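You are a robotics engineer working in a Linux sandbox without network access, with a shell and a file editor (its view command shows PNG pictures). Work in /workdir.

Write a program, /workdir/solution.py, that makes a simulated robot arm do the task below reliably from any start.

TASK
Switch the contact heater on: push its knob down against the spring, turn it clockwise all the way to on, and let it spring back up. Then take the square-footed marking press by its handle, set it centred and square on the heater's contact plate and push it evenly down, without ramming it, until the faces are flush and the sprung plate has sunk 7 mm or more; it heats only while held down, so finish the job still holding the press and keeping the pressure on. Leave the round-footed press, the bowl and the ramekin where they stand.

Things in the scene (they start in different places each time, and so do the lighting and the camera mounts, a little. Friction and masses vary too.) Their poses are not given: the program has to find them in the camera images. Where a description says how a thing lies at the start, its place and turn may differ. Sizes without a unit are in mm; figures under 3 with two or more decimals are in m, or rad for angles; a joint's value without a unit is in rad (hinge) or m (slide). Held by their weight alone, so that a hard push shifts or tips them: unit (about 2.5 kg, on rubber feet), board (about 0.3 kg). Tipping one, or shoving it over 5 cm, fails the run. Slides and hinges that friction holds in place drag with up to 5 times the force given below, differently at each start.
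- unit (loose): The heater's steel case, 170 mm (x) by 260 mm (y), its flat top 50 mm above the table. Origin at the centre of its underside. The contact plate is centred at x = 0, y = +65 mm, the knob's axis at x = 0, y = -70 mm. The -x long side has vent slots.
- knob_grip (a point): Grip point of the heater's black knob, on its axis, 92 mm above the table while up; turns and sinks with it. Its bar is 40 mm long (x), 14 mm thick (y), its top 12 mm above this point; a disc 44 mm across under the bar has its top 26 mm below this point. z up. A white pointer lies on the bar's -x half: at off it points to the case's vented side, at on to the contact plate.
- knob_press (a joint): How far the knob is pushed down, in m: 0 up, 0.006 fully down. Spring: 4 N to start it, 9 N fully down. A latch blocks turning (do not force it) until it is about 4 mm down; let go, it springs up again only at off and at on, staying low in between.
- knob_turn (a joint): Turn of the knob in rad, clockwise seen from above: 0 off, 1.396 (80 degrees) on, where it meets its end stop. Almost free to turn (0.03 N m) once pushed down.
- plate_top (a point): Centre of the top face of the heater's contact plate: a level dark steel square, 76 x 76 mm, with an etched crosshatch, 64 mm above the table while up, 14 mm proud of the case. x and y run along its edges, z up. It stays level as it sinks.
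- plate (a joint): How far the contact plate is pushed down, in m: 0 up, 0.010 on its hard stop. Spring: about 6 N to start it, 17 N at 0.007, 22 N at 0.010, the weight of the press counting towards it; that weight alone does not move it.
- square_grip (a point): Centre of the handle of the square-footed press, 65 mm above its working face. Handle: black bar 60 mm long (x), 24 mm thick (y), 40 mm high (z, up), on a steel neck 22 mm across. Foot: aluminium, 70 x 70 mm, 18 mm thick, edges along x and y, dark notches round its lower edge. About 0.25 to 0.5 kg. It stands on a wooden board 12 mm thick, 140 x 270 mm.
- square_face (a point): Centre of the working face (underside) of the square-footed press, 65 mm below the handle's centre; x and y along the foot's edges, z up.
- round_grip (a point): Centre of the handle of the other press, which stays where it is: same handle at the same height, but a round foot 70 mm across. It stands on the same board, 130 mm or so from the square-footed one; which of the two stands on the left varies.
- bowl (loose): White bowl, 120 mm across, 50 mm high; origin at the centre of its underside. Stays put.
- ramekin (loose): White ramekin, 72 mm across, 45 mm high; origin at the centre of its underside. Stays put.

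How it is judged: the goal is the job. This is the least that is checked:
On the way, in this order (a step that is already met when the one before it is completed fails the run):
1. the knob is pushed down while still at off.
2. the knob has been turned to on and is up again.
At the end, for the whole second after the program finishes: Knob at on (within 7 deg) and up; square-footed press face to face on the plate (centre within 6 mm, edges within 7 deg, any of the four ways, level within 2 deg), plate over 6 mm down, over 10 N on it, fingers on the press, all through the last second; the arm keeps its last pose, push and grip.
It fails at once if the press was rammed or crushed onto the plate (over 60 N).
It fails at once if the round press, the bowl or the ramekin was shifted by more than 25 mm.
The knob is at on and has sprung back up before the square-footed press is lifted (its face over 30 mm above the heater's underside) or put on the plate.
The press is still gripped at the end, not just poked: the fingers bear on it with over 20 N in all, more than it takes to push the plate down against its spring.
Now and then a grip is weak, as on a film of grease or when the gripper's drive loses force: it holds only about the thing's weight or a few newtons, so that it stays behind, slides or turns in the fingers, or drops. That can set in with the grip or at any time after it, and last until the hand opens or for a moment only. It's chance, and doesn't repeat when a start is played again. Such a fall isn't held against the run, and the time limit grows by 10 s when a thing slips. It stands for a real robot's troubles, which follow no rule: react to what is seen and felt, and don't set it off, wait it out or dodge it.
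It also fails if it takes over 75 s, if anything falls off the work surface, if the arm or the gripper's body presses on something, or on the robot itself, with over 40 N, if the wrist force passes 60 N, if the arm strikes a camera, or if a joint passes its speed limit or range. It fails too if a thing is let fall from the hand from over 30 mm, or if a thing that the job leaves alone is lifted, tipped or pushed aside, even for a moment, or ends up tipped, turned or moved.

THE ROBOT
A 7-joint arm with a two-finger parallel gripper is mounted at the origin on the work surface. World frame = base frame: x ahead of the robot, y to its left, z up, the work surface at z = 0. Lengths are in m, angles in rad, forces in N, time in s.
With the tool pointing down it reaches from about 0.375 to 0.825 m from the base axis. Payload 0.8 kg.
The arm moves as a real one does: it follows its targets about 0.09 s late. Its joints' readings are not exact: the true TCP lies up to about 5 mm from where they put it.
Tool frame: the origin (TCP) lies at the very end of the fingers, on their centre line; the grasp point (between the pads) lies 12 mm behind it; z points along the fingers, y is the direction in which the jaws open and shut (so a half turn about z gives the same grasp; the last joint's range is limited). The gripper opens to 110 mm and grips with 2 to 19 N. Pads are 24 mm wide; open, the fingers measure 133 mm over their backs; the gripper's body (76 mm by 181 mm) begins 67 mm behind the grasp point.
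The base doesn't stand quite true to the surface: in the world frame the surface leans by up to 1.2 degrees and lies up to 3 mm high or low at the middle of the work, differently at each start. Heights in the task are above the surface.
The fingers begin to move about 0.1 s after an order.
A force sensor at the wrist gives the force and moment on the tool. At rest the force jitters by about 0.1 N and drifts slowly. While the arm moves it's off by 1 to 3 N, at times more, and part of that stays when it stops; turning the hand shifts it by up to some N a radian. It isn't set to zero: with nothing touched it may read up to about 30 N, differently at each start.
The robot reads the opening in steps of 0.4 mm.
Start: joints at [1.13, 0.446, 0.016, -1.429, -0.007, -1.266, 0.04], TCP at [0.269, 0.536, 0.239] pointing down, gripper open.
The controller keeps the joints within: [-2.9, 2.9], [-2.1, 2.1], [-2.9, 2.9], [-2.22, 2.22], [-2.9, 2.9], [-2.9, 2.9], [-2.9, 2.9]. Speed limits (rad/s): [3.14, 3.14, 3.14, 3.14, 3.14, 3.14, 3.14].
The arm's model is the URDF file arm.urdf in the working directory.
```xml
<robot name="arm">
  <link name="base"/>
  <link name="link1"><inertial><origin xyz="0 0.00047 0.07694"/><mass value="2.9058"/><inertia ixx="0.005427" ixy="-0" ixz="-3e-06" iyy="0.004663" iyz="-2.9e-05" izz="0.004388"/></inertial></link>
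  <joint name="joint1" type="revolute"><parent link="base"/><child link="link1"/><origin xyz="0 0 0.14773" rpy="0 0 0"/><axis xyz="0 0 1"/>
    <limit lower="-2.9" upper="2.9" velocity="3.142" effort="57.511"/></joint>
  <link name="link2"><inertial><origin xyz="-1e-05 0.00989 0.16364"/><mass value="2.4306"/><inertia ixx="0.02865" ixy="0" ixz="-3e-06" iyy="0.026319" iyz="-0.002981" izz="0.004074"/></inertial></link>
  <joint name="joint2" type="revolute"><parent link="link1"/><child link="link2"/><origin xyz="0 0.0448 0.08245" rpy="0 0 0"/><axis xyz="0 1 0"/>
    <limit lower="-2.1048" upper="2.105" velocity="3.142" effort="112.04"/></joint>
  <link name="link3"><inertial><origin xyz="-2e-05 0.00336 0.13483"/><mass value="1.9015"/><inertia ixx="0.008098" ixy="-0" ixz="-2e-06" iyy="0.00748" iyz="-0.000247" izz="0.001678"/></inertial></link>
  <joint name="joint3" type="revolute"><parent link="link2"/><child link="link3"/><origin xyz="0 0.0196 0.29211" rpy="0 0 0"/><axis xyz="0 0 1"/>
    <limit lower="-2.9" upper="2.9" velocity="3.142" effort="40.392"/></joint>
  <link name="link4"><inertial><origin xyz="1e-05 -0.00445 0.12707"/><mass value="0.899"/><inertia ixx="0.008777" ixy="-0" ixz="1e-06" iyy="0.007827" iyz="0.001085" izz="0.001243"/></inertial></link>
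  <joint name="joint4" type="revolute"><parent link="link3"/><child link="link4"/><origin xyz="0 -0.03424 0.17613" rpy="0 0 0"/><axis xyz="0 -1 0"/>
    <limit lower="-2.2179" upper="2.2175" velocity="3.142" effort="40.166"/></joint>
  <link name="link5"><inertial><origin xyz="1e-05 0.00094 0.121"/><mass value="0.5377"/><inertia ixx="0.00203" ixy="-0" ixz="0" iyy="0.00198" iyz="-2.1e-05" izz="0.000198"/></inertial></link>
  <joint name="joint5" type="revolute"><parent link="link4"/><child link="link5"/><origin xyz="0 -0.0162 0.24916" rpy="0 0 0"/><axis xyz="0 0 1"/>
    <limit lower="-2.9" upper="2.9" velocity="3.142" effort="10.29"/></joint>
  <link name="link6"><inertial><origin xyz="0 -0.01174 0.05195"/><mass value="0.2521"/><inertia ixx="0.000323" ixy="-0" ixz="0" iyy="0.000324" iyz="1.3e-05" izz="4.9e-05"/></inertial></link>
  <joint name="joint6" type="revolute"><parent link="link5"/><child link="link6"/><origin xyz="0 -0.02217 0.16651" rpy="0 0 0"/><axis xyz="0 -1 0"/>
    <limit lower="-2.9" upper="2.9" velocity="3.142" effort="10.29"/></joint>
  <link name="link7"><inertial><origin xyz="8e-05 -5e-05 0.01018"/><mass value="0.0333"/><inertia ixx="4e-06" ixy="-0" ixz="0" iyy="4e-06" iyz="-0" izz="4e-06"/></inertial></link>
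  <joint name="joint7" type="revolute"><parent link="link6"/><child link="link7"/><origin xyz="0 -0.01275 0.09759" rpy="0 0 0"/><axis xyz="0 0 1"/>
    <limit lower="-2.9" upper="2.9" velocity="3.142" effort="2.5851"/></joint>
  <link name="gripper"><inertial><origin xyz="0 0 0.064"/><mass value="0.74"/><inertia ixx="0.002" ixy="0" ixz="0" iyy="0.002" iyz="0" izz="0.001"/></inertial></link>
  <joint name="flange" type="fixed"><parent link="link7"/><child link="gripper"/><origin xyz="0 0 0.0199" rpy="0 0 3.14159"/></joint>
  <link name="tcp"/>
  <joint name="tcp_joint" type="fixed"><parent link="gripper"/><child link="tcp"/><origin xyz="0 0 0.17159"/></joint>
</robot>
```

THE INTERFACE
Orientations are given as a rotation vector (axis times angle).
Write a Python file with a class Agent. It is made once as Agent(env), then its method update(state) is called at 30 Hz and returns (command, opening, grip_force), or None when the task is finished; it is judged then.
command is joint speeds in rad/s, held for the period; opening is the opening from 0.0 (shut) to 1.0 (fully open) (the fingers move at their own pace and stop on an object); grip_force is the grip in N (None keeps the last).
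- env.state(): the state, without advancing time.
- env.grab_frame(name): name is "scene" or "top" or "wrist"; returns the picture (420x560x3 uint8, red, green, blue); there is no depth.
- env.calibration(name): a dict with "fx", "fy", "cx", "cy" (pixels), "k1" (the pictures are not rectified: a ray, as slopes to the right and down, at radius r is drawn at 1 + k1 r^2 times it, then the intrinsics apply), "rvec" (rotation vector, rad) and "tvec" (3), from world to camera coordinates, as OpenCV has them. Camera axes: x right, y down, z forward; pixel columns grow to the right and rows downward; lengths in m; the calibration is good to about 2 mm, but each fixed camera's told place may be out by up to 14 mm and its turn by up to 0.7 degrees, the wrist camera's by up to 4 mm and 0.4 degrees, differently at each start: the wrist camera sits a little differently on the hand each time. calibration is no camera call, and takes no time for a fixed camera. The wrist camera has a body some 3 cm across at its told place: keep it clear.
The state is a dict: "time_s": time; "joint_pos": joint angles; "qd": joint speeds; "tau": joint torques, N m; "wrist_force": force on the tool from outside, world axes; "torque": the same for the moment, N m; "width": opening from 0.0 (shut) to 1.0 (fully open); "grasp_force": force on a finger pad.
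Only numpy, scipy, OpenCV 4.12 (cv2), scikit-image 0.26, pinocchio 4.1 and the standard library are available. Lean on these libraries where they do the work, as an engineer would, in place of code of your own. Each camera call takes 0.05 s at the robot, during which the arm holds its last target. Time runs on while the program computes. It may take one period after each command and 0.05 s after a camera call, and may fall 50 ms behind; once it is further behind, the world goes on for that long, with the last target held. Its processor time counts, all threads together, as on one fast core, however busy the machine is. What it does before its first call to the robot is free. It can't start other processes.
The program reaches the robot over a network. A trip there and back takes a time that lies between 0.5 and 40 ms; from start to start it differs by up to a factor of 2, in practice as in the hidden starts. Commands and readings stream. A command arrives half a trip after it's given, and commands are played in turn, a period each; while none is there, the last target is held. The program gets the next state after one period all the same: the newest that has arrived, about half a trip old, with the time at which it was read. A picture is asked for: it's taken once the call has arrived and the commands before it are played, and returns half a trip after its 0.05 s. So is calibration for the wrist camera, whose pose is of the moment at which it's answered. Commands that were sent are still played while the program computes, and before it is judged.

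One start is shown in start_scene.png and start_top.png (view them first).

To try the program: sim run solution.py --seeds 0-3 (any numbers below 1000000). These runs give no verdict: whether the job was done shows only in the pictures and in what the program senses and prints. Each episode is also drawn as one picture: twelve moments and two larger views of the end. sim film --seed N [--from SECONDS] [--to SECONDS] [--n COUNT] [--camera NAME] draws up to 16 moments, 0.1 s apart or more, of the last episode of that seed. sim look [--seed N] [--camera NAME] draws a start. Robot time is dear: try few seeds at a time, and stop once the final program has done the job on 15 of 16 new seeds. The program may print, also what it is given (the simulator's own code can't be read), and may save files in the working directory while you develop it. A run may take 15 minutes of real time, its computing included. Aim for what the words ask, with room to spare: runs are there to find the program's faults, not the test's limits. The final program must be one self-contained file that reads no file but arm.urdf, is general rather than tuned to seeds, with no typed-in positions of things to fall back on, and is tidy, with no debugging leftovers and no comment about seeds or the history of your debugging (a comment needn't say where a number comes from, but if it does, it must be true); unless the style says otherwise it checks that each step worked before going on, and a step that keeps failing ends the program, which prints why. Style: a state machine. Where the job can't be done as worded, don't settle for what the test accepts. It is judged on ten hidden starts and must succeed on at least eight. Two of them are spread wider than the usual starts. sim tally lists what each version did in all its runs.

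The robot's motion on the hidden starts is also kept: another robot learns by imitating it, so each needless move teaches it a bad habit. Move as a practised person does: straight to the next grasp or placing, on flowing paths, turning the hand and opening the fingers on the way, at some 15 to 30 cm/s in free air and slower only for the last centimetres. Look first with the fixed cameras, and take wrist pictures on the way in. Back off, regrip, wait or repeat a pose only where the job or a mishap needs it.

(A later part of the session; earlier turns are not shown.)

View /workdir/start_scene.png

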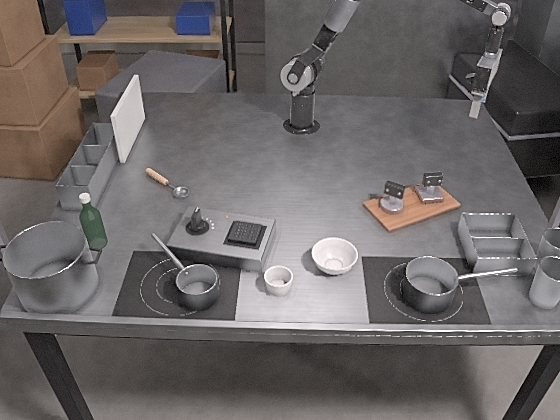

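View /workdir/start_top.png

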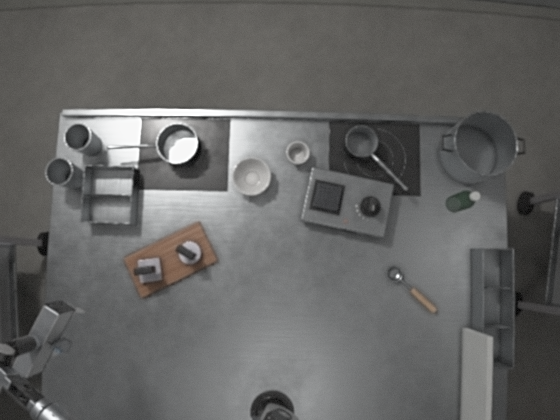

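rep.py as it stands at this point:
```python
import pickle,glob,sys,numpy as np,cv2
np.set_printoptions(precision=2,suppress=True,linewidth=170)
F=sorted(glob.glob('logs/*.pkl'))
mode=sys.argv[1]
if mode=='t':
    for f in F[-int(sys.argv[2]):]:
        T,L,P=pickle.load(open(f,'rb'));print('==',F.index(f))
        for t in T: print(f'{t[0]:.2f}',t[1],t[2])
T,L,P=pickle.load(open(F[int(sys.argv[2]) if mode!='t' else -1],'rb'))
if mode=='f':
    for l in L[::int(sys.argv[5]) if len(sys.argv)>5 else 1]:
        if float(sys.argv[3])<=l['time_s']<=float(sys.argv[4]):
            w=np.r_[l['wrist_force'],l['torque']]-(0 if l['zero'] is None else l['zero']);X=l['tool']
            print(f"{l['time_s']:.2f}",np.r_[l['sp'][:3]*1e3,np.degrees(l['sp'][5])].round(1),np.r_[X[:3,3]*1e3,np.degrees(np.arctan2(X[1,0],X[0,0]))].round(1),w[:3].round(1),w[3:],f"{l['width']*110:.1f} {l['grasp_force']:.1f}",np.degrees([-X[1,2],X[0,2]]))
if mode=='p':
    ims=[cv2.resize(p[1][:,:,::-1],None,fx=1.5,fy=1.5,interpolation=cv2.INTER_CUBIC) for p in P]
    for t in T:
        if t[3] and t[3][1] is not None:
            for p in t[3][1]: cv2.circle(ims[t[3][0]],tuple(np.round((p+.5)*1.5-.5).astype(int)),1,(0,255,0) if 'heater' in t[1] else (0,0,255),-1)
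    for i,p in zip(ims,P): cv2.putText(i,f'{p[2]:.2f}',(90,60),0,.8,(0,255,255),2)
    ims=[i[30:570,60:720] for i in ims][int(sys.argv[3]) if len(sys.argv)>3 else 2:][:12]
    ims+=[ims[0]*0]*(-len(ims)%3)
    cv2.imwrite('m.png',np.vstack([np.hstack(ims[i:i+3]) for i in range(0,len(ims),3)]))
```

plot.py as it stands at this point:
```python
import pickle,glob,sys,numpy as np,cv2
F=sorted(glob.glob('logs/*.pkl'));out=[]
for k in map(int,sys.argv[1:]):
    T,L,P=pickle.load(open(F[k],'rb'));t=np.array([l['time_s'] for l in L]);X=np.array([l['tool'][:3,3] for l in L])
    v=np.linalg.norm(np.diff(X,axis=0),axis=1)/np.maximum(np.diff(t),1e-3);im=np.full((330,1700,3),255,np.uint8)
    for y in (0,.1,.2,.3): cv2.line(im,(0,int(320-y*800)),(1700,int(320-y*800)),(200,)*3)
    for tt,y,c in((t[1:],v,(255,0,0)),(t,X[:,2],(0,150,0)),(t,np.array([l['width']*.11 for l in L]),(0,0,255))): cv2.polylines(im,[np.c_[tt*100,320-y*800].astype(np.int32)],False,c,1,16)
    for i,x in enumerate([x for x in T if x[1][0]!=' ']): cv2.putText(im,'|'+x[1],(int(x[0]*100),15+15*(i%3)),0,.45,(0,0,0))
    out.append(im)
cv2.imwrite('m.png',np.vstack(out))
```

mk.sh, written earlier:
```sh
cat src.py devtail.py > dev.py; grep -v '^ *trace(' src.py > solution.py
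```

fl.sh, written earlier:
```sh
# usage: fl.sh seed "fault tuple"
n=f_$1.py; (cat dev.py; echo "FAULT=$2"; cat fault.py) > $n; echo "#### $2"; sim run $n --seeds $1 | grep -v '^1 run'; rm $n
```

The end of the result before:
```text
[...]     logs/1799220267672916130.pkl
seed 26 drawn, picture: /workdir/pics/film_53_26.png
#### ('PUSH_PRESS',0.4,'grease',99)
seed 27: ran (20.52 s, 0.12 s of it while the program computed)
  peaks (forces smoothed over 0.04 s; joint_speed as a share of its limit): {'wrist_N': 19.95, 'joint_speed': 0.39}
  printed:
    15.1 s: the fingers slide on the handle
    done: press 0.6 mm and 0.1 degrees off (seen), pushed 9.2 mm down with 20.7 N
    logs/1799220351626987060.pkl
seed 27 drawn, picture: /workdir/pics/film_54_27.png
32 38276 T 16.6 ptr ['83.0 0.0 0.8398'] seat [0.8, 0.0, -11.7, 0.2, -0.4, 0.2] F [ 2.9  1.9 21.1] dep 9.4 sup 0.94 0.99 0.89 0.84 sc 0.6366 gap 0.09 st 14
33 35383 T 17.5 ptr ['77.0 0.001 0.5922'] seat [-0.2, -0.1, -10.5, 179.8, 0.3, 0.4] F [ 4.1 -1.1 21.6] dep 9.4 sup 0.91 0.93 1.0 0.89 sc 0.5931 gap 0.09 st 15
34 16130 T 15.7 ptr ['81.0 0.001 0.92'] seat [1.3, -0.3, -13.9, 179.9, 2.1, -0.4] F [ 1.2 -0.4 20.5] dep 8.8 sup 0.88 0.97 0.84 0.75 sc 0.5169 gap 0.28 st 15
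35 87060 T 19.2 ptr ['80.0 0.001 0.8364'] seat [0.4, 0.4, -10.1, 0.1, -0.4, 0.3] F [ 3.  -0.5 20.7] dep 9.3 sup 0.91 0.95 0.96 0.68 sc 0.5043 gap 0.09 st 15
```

```bash
cd /workdir; python rep.py t 4 | awk '/^==/{p=0;print} /GRIP_PRESS/{p=1} p' | grep -v 'heater\|score\|unslid' | head -75; python plot.py 32 33 34 35
```

View /workdir/m.png

View /workdir/pics/film_53_26.png

```text
== 32
8.84 GRIP_PRESS 
9.18   seat [17.6, -610.4, -53.1, -1.7, -0.1, 0.3] sup 0.00 n 0
9.18 CARRY 
9.57   held [2.3, -0.5, -73.6, -0.1, 0.1, 0.1] sup 0.95 n 66
9.57 REGRIP 
9.57   seat [15.9, -608.6, -55.3, -1.8, 0.4, 0.7] sup 0.00 n 0
10.22   press [410.0, -356.3, 14.9, -5.7, 0.1, 0.0] sup 0.89 n 54
11.18 GRIP_PRESS 
11.51   seat [16.6, -608.9, -53.5, -2.0, -0.1, 0.3] sup 0.00 n 0
11.51 CARRY 
11.91   held [-1.0, 0.3, -53.6, 0.2, 0.2, 0.1] sup 0.92 n 59
14.16   held [-1.4, 0.3, -53.6, 0.2, 0.2, 0.1] sup 0.91 n 58
14.68   held [-1.4, -0.2, -53.6, 0.3, 0.2, 0.1] sup 0.95 n 57
15.07 PUSH_PRESS 
16.40 CHECK_SEAT 
16.40   held [-1.2, -0.1, -53.6, 0.5, 0.2, 0.1] sup 0.84 n 57
16.40   seat [0.8, 0.0, -11.7, 0.2, -0.4, 0.2] sup 0.00 n 0
== 33
10.74 GRIP_PRESS 
11.07   seat [-67.1, 405.8, -47.9, 170.4, -0.0, 0.3] sup 0.00 n 0
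11.07 CARRY 
11.24   held [-0.2, 0.3, -53.3, -179.5, -0.0, -0.0] sup 0.95 n 57
11.24 SET_DOWN 
11.72 REGRIP 
11.72   seat [-66.6, 405.8, -48.8, 170.4, 0.0, 0.3] sup 0.00 n 0
12.32   press [392.5, 200.1, 13.1, 171.1, 0.0, -0.1] sup 1.00 n 47
12.71 GRIP_PRESS 
13.04   seat [-67.1, 406.8, -48.4, 170.2, -0.0, 0.2] sup 0.00 n 0
13.04 CARRY 
13.41   held [-0.5, 0.6, -53.2, -179.3, 0.0, -0.1] sup 0.93 n 57
14.86   held [-1.0, 0.4, -53.2, -179.3, 0.0, -0.1] sup 0.89 n 57
15.42   held [-0.8, 0.6, -53.2, -179.4, 0.0, -0.1] sup 0.98 n 57
15.80 PUSH_PRESS 
17.30 CHECK_SEAT 
17.30   held [-0.6, 0.9, -53.2, -179.6, 0.0, -0.1] sup 0.91 n 58
17.30   seat [-0.2, -0.1, -10.5, 179.8, 0.3, 0.4] sup 0.00 n 0
== 34
8.46 GRIP_PRESS 
8.79   seat [-139.7, -304.8, -52.8, 137.0, -0.1, -0.1] sup 0.00 n 0
8.79 CARRY 
9.19   held [-2.0, -0.6, -54.1, 180.0, -0.1, 0.1] sup 0.90 n 58
10.01 FIND_PRESS 
10.74   press [531.0, 52.2, 43.5, 161.2, 1.4, -0.1] sup 0.98 n 59
10.74 REACH_PRESS 
10.74   press [530.9, 52.3, 43.2, 161.2, 1.4, -0.1] sup 0.97 n 59
11.46   press [531.2, 52.0, 42.7, 161.3, 1.4, -0.1] sup 0.98 n 59
12.18 GRIP_PRESS 
12.51   seat [-69.2, -146.3, -20.1, 153.3, 1.3, -0.2] sup 0.00 n 0
12.51 CARRY 
12.91   held [-0.2, -0.0, -53.5, 179.4, 1.3, -0.0] sup 0.83 n 59
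13.53   held [-0.6, 0.5, -53.5, -179.8, 1.3, -0.1] sup 0.95 n 59
14.04   held [-0.6, -0.2, -53.5, -179.7, 1.3, -0.1] sup 0.81 n 59
14.43 PUSH_PRESS 
15.56 CHECK_SEAT 
15.56   held [-0.5, -0.5, -53.5, -179.9, 1.3, -0.1] sup 0.75 n 59
15.56   seat [1.3, -0.3, -13.9, 179.9, 2.1, -0.4] sup 0.00 n 0
== 35
11.04 GRIP_PRESS 
11.38   seat [-232.8, 449.9, -48.4, 30.1, 0.2, -0.1] sup 0.00 n 0
11.38 CARRY 
11.78   held [0.3, 0.1, -53.0, 0.2, -0.0, 0.0] sup 0.92 n 59
13.56   held [0.7, -0.1, -53.0, 0.1, -0.0, 0.0] sup 0.68 n 59
14.11   held [0.6, -0.2, -53.1, 0.0, -0.0, 0.0] sup 0.95 n 58
14.49 PUSH_PRESS 
15.06 REGRIP 
15.43   seat [-0.5, -0.1, -9.1, -0.0, -0.1, -0.1] sup 0.00 n 0
16.02   press [573.5, -127.6, 65.5, -13.2, -0.0, 0.0] sup 0.96 n 48
16.02   ratio 2.3204
16.41 GRIP_PRESS 
16.74   seat [-3.6, 0.4, -0.3, -0.0, 0.2, -0.1] sup 0.00 n 0
16.74 CARRY 
17.14   held [-1.8, 0.1, -54.5, 0.0, 0.2, 0.0] sup 0.88 n 58
17.23   held [-1.7, 0.1, -54.5, 0.1, 0.2, 0.0] sup 0.93 n 58
17.34   held [-1.8, 0.1, -54.6, 0.1, 0.2, 0.0] sup 0.90 n 58
```

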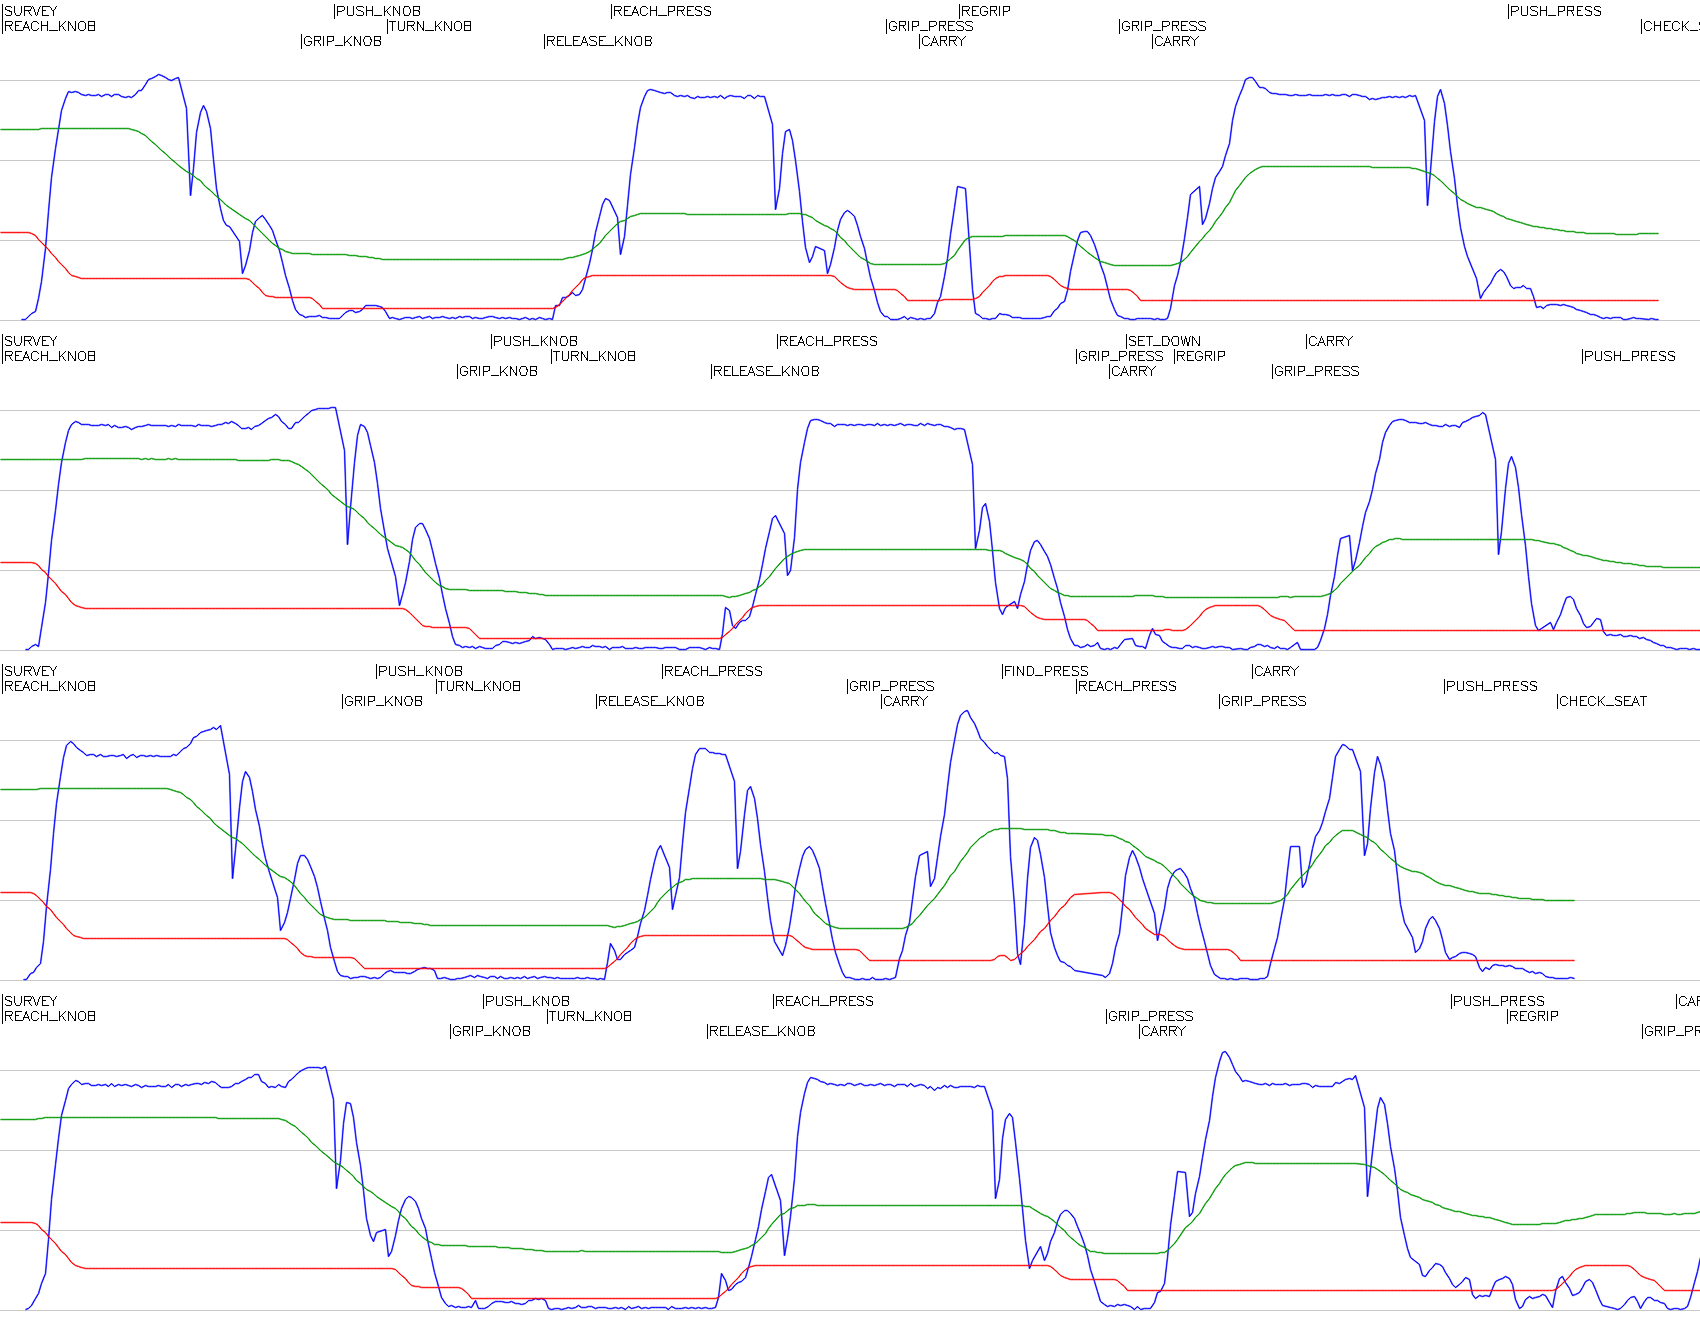

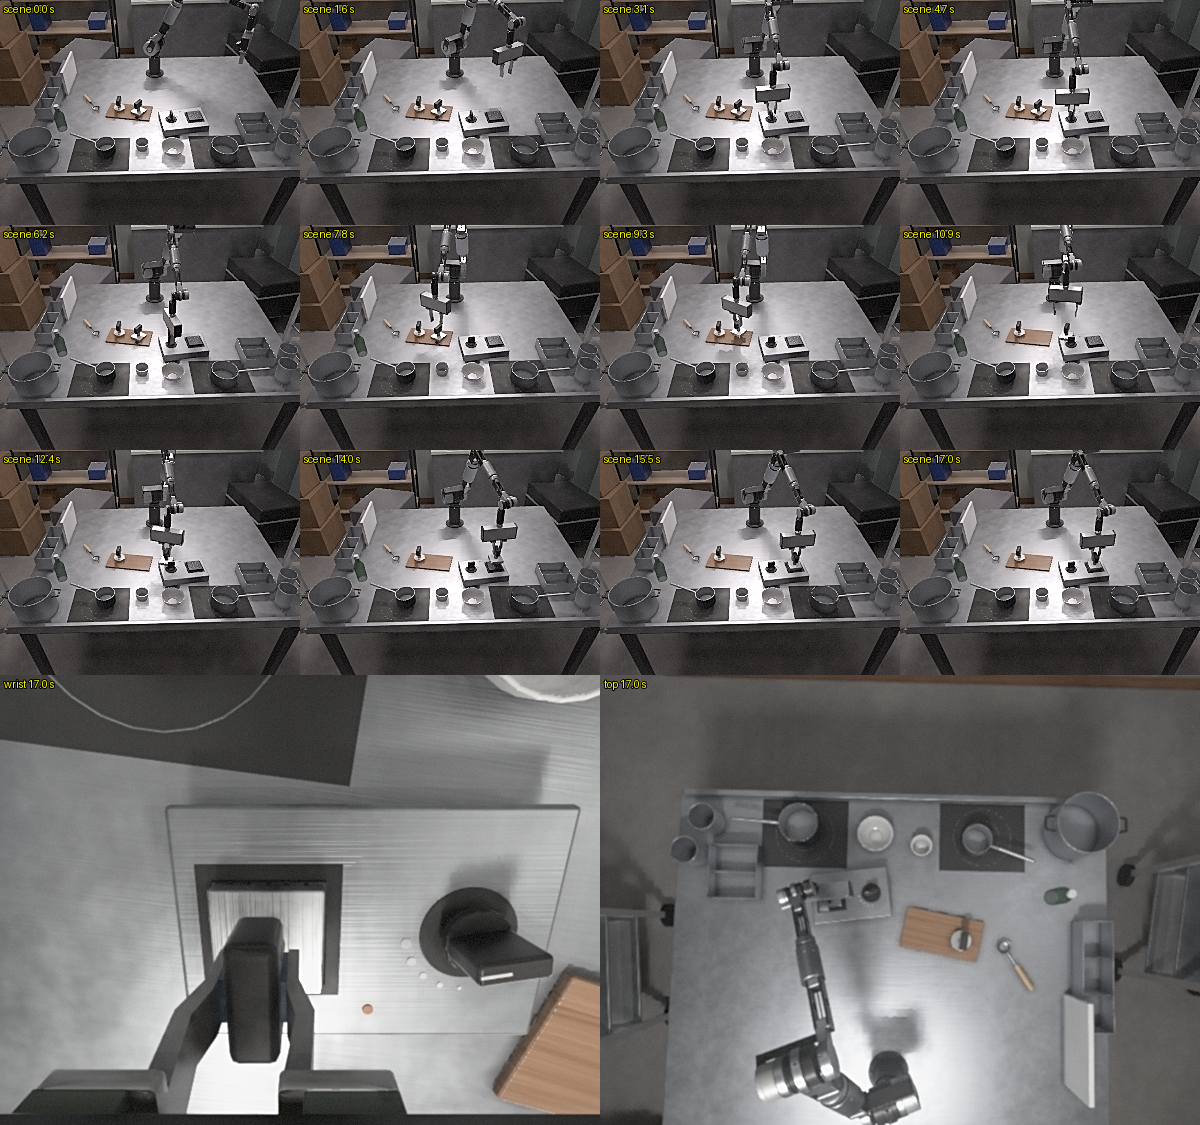

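```bash
cd /workdir; grep -n 'trace\|seed' solution.py; awk 'length>120' solution.py; md5sum solution.py; sim run solution.py --seeds 1000-1007
```

```text
b64f655a8170b0da749073438753edc6  solution.py
seed 1000: ran (15.67 s, 0.07 s of it while the program computed)
  peaks (forces smoothed over 0.04 s; joint_speed as a share of its limit): {'wrist_N': 20.55, 'joint_speed': 0.39}
  printed:
    done: press 0.1 mm and 0.1 degrees off (seen), pushed 9.2 mm down with 21.2 N
seed 1001: ran (14.8 s, 0.1 s of it while the program computed)
  peaks (forces smoothed over 0.04 s; joint_speed as a share of its limit): {'wrist_N': 22.24, 'joint_speed': 0.49}
  printed:
    done: press 1.2 mm and 0.1 degrees off (seen), pushed 8.7 mm down with 20.6 N
seed 1002: ran (15.44 s, 0.05 s of it while the program computed)
  peaks (forces smoothed over 0.04 s; joint_speed as a share of its limit): {'wrist_N': 21.53, 'joint_speed': 0.39}
  printed:
    done: press 0.5 mm and 0.2 degrees off (seen), pushed 9.7 mm down with 22.0 N
seed 1003: ran (13.93 s, 0.07 s of it while the program computed)
  peaks (forces smoothed over 0.04 s; joint_speed as a share of its limit): {'wrist_N': 21.79, 'joint_speed': 0.47}
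  printed:
    done: press 0.5 mm and 0.0 degrees off (seen), pushed 13.5 mm down with 21.7 N
seed 1004: ran (16.8 s, 0.11 s of it while the program computed)
  peaks (forces smoothed over 0.04 s; joint_speed as a share of its limit): {'wrist_N': 19.96, 'joint_speed': 0.39}
  printed:
    done: press 0.7 mm and 0.1 degrees off (seen), pushed 9.6 mm down with 21.8 N
seed 1005: ran (15.33 s, 0.14 s of it while the program computed)
  peaks (forces smoothed over 0.04 s; joint_speed as a share of its limit): {'wrist_N': 20.87, 'joint_speed': 0.39}
  printed:
    done: press 1.5 mm and 0.0 degrees off (seen), pushed 8.7 mm down with 20.9 N
seed 1006: ran (16.1 s, 0.13 s of it while the program computed)
  peaks (forces smoothed over 0.04 s; joint_speed as a share of its limit): {'wrist_N': 20.89, 'joint_speed': 0.39}
  printed:
    done: press 0.1 mm and 0.3 degrees off (seen), pushed 11.3 mm down with 21.3 N
seed 1007: ran (15.98 s, 0.12 s of it while the program computed)
  peaks (forces smoothed over 0.04 s; joint_speed as a share of its limit): {'wrist_N': 20.06, 'joint_speed': 0.39}
  printed:
    done: press 1.2 mm and 0.0 degrees off (seen), pushed 9.1 mm down with 21.2 N
seed 1000 drawn, picture: /workdir/pics/film_62_1000.png
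seed 1001 drawn, picture: /workdir/pics/film_62_1001.png
seed 1002 drawn, picture: /workdir/pics/film_62_1002.png
seed 1003 drawn, picture: /workdir/pics/film_62_1003.png
seed 1004 drawn, picture: /workdir/pics/film_62_1004.png
seed 1005 drawn, picture: /workdir/pics/film_62_1005.png
seed 1006 drawn, picture: /workdir/pics/film_62_1006.png
seed 1007 drawn, picture: /workdir/pics/film_62_1007.png
8 run
```

```bash
cd /workdir; sim run solution.py --seeds 1008-1015 | grep -v drawn; python - <<'E'
import cv2,glob,numpy as np
F=[glob.glob(f'pics/film_*_{s}.png')[-1] for s in range(1000,1016)]
for n,sl in (('m.png',slice(0,600)),('m2.png',slice(600,1200))):
    I=[cv2.resize(cv2.imread(f)[675:,sl],(480,360),interpolation=cv2.INTER_AREA) for f in F]
    cv2.imwrite(n,np.vstack([np.hstack(I[i:i+4]) for i in range(0,16,4)]))
E
```

View /workdir/m.png

View /workdir/m2.png

```text
seed 1008: ran (16.04 s, 0.12 s of it while the program computed)
  peaks (forces smoothed over 0.04 s; joint_speed as a share of its limit): {'wrist_N': 20.99, 'joint_speed': 0.42}
  printed:
    done: press 0.3 mm and 0.3 degrees off (seen), pushed 9.5 mm down with 21.2 N
seed 1009: ran (14.92 s, 0.12 s of it while the program computed)
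  peaks (forces smoothed over 0.04 s; joint_speed as a share of its limit): {'wrist_N': 21.57, 'joint_speed': 0.39}
  printed:
    done: press 0.8 mm and 0.1 degrees off (seen), pushed 9.5 mm down with 21.0 N
seed 1010: ran (16.27 s, 0.14 s of it while the program computed)
  peaks (forces smoothed over 0.04 s; joint_speed as a share of its limit): {'wrist_N': 19.36, 'joint_speed': 0.39}
  printed:
    done: press 0.4 mm and 0.2 degrees off (seen), pushed 11.6 mm down with 21.2 N
seed 1011: ran (16.61 s, 0.12 s of it while the program computed)
  peaks (forces smoothed over 0.04 s; joint_speed as a share of its limit): {'wrist_N': 20.75, 'joint_speed': 0.39}
  printed:
    done: press 0.4 mm and 0.5 degrees off (seen), pushed 9.3 mm down with 21.3 N
seed 1012: ran (13.69 s, 0.07 s of it while the program computed)
  peaks (forces smoothed over 0.04 s; joint_speed as a share of its limit): {'wrist_N': 22.05, 'joint_speed': 0.44}
  printed:
    done: press 0.4 mm and 0.3 degrees off (seen), pushed 9.2 mm down with 21.3 N
seed 1013: ran (16.0 s, 0.1 s of it while the program computed)
  peaks (forces smoothed over 0.04 s; joint_speed as a share of its limit): {'wrist_N': 20.1, 'joint_speed': 0.39}
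  printed:
    done: press 0.8 mm and 0.0 degrees off (seen), pushed 9.3 mm down with 21.1 N
seed 1014: ran (16.95 s, 0.06 s of it while the program computed)
  peaks (forces smoothed over 0.04 s; joint_speed as a share of its limit): {'wrist_N': 19.55, 'joint_speed': 0.39}
  printed:
    done: press 0.3 mm and 0.1 degrees off (seen), pushed 9.1 mm down with 20.6 N
seed 1015: ran (15.91 s, 0.12 s of it while the program computed)
  peaks (forces smoothed over 0.04 s; joint_speed as a share of its limit): {'wrist_N': 19.88, 'joint_speed': 0.39}
  printed:
    done: press 1.2 mm and 0.3 degrees off (seen), pushed 9.7 mm down with 21.0 N
8 run
```

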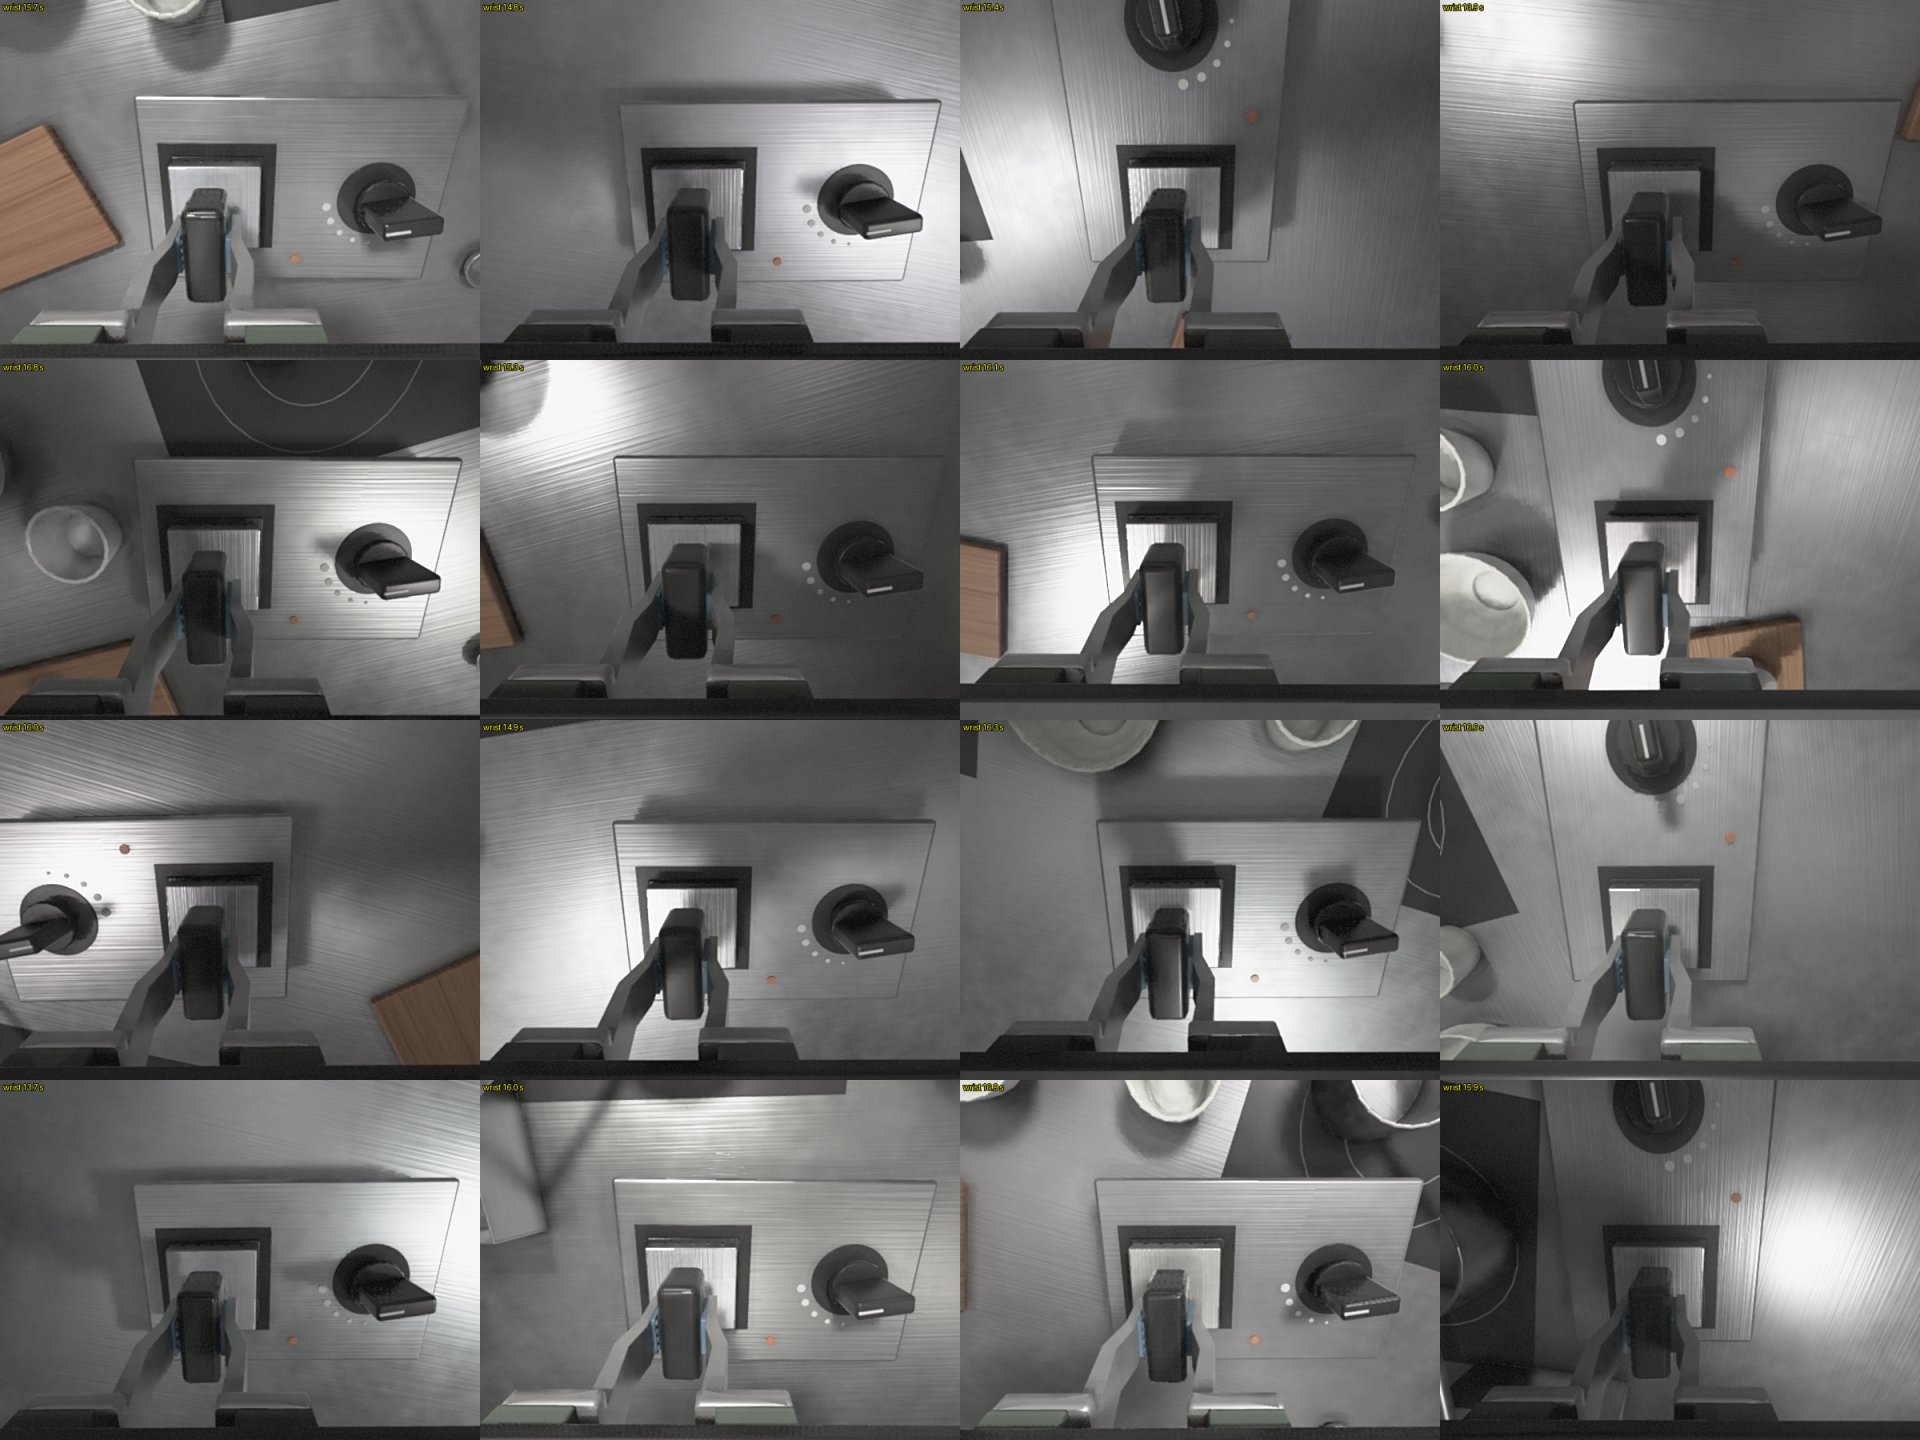

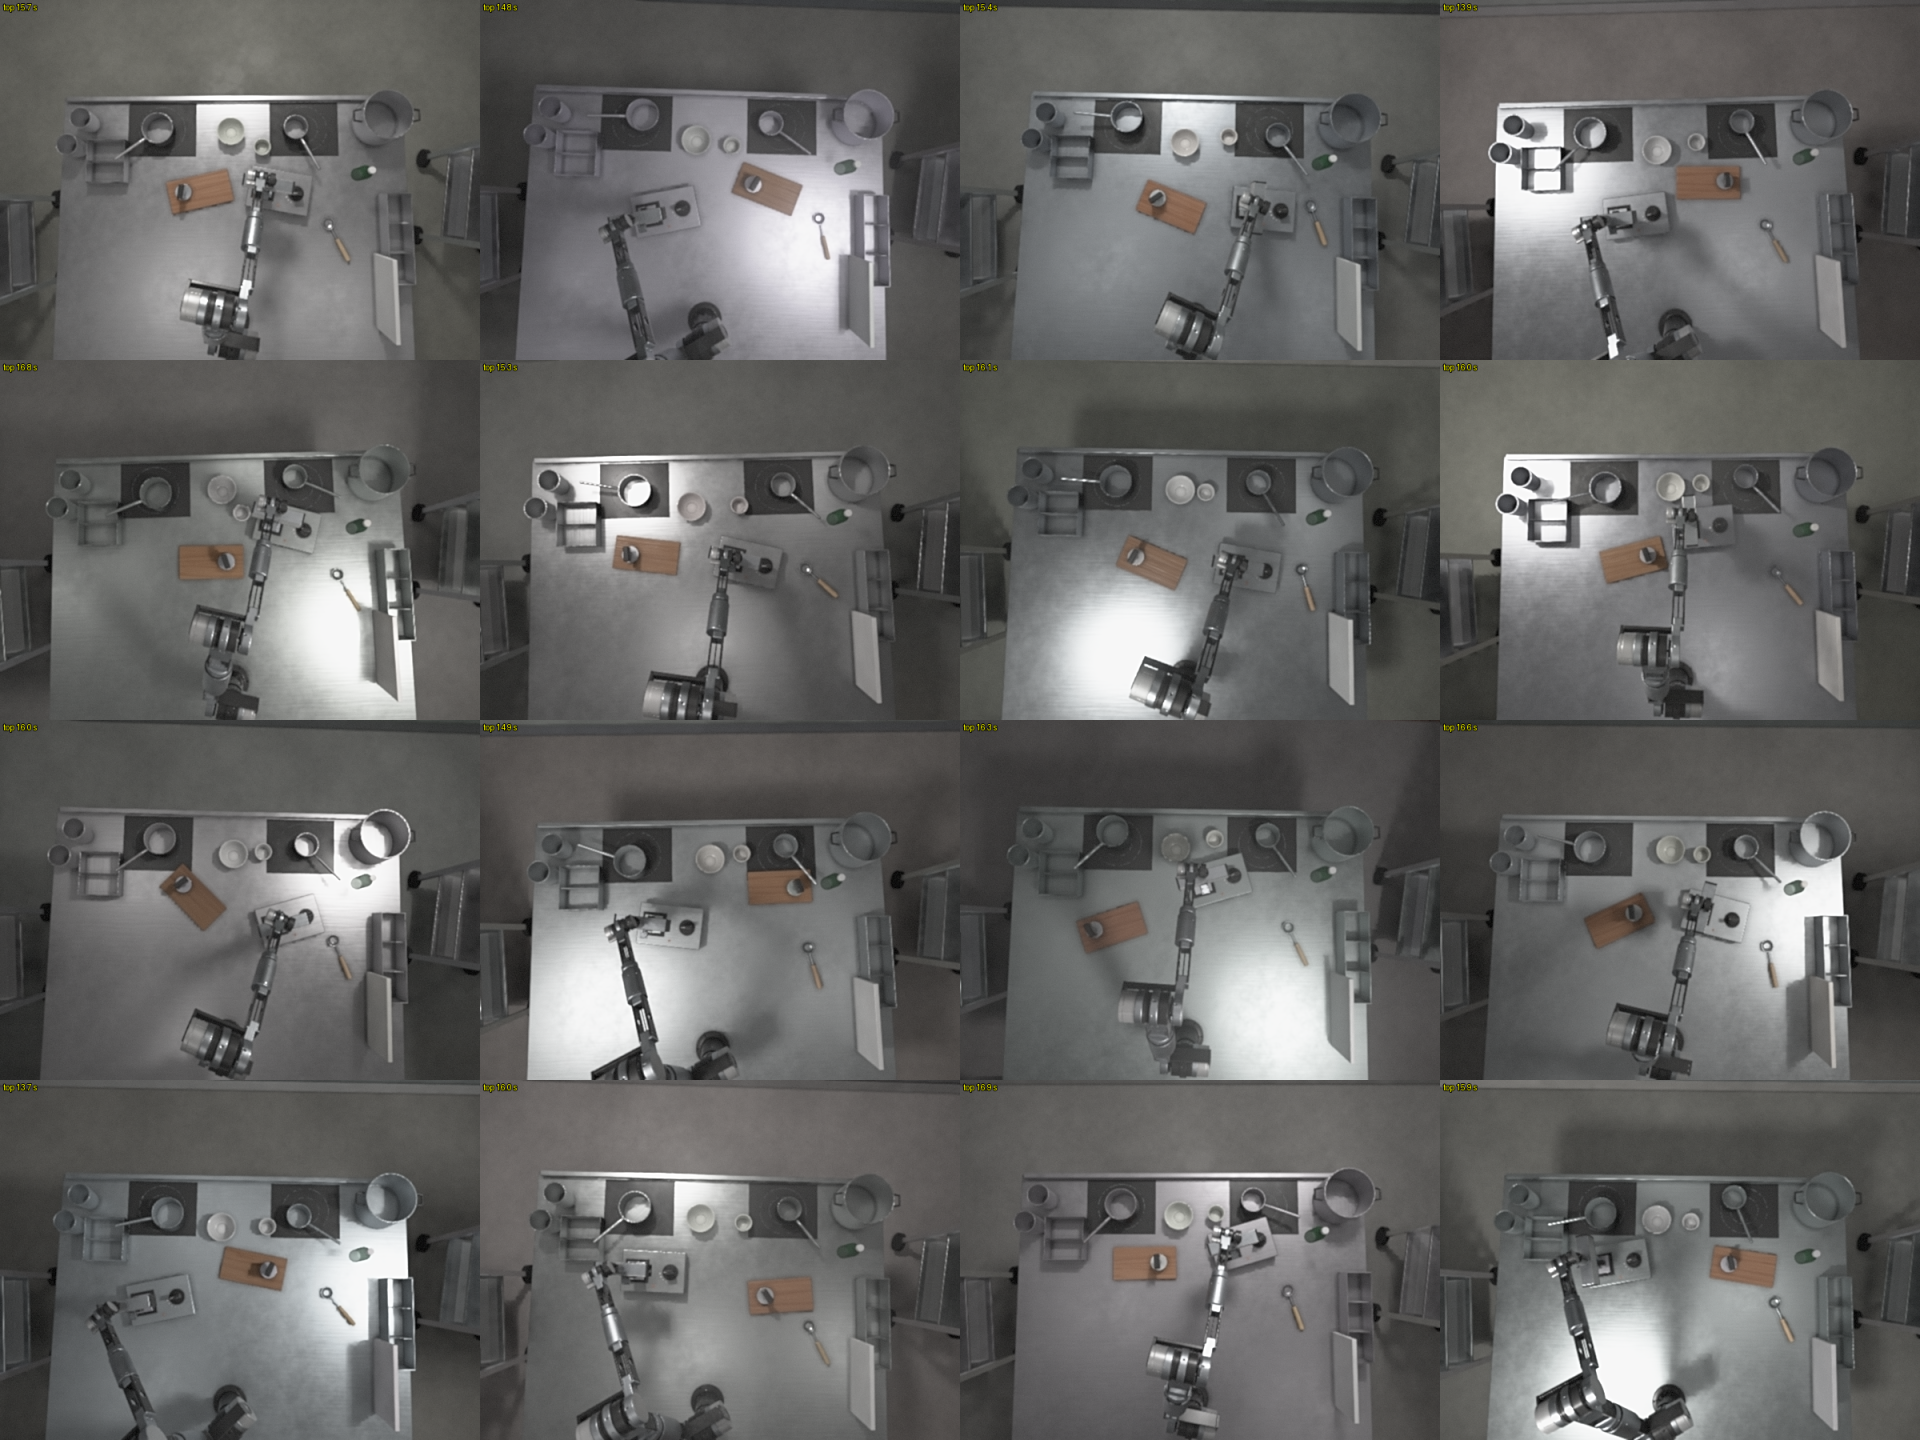

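```bash
cd /workdir; sim tally | tail -30; mkdir -p dev; mv t*.py cap.py survey.py src.py dev.py devtail.py ed.py fault.py fl.sh mk.sh rep.py sm.py plot.py crop.py m*.png o.txt data logs looks dev/; rm -rf __pycache__; md5sum solution.py; ls
```

```text
versions 1-11: 39 runs
version 12, f_17.py: 1 runs, on seeds 17; peak wrist force 21 N, highest fall 0 mm, largest shift of a thing to be left alone 0 mm
version 13, f_18.py: 1 runs, on seeds 18; peak wrist force 20 N, highest fall 0 mm, largest shift of a thing to be left alone 0 mm
version 14, f_19.py: 1 runs, on seeds 19; peak wrist force 21 N, highest fall 0 mm, largest shift of a thing to be left alone 0 mm
version 15, dev.py: 5 runs, on seeds 20-23,510; peak wrist force 23 N, highest fall 0 mm, largest shift of a thing to be left alone 0 mm
version 16, f_12.py: 1 runs, on seeds 12; peak wrist force 21 N, highest fall 0 mm, largest shift of a thing to be left alone 0 mm
version 17, f_24.py: 1 runs, on seeds 24; peak wrist force 37 N, highest fall 0 mm, largest shift of a thing to be left alone 0 mm
version 18, f_25.py: 1 runs, on seeds 25; peak wrist force 39 N, highest fall 0 mm, largest shift of a thing to be left alone 0 mm
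version 19, f_25.py: 1 runs, on seeds 25; peak wrist force 23 N, highest fall 0 mm, largest shift of a thing to be left alone 0 mm
version 20, f_24.py: 1 runs, on seeds 24; peak wrist force 21 N, highest fall 0 mm, largest shift of a thing to be left alone 0 mm
version 21, f_26.py: 1 runs, on seeds 26; peak wrist force 20 N, highest fall 67 mm, largest shift of a thing to be left alone 0 mm
version 22, f_27.py: 1 runs, on seeds 27; peak wrist force 20 N, highest fall 0 mm, largest shift of a thing to be left alone 0 mm
version 23, solution.py as it stands: 16 runs, on seeds 1000-1015; peak wrist force 22 N, highest fall 0 mm, largest shift of a thing to be left alone 0 mm
b64f655a8170b0da749073438753edc6  solution.py
arm.urdf
dev
pics
solution.py
start_scene.png
start_top.png
```

```bash
cd /workdir && md5sum solution.py && python -m py_compile solution.py && echo ok; sim tally | tail -30
```

```text
b64f655a8170b0da749073438753edc6  solution.py
ok
versions 1-11: 39 runs
version 12, f_17.py: 1 runs, on seeds 17; peak wrist force 21 N, highest fall 0 mm, largest shift of a thing to be left alone 0 mm
version 13, f_18.py: 1 runs, on seeds 18; peak wrist force 20 N, highest fall 0 mm, largest shift of a thing to be left alone 0 mm
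version 14, f_19.py: 1 runs, on seeds 19; peak wrist force 21 N, highest fall 0 mm, largest shift of a thing to be left alone 0 mm
version 15, dev.py: 5 runs, on seeds 20-23,510; peak wrist force 23 N, highest fall 0 mm, largest shift of a thing to be left alone 0 mm
version 16, f_12.py: 1 runs, on seeds 12; peak wrist force 21 N, highest fall 0 mm, largest shift of a thing to be left alone 0 mm
version 17, f_24.py: 1 runs, on seeds 24; peak wrist force 37 N, highest fall 0 mm, largest shift of a thing to be left alone 0 mm
version 18, f_25.py: 1 runs, on seeds 25; peak wrist force 39 N, highest fall 0 mm, largest shift of a thing to be left alone 0 mm
version 19, f_25.py: 1 runs, on seeds 25; peak wrist force 23 N, highest fall 0 mm, largest shift of a thing to be left alone 0 mm
version 20, f_24.py: 1 runs, on seeds 24; peak wrist force 21 N, highest fall 0 mm, largest shift of a thing to be left alone 0 mm
version 21, f_26.py: 1 runs, on seeds 26; peak wrist force 20 N, highest fall 67 mm, largest shift of a thing to be left alone 0 mm
version 22, f_27.py: 1 runs, on seeds 27; peak wrist force 20 N, highest fall 0 mm, largest shift of a thing to be left alone 0 mm
version 23, solution.py as it stands: 16 runs, on seeds 1000-1015; peak wrist force 22 N, highest fall 0 mm, largest shift of a thing to be left alone 0 mm
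```

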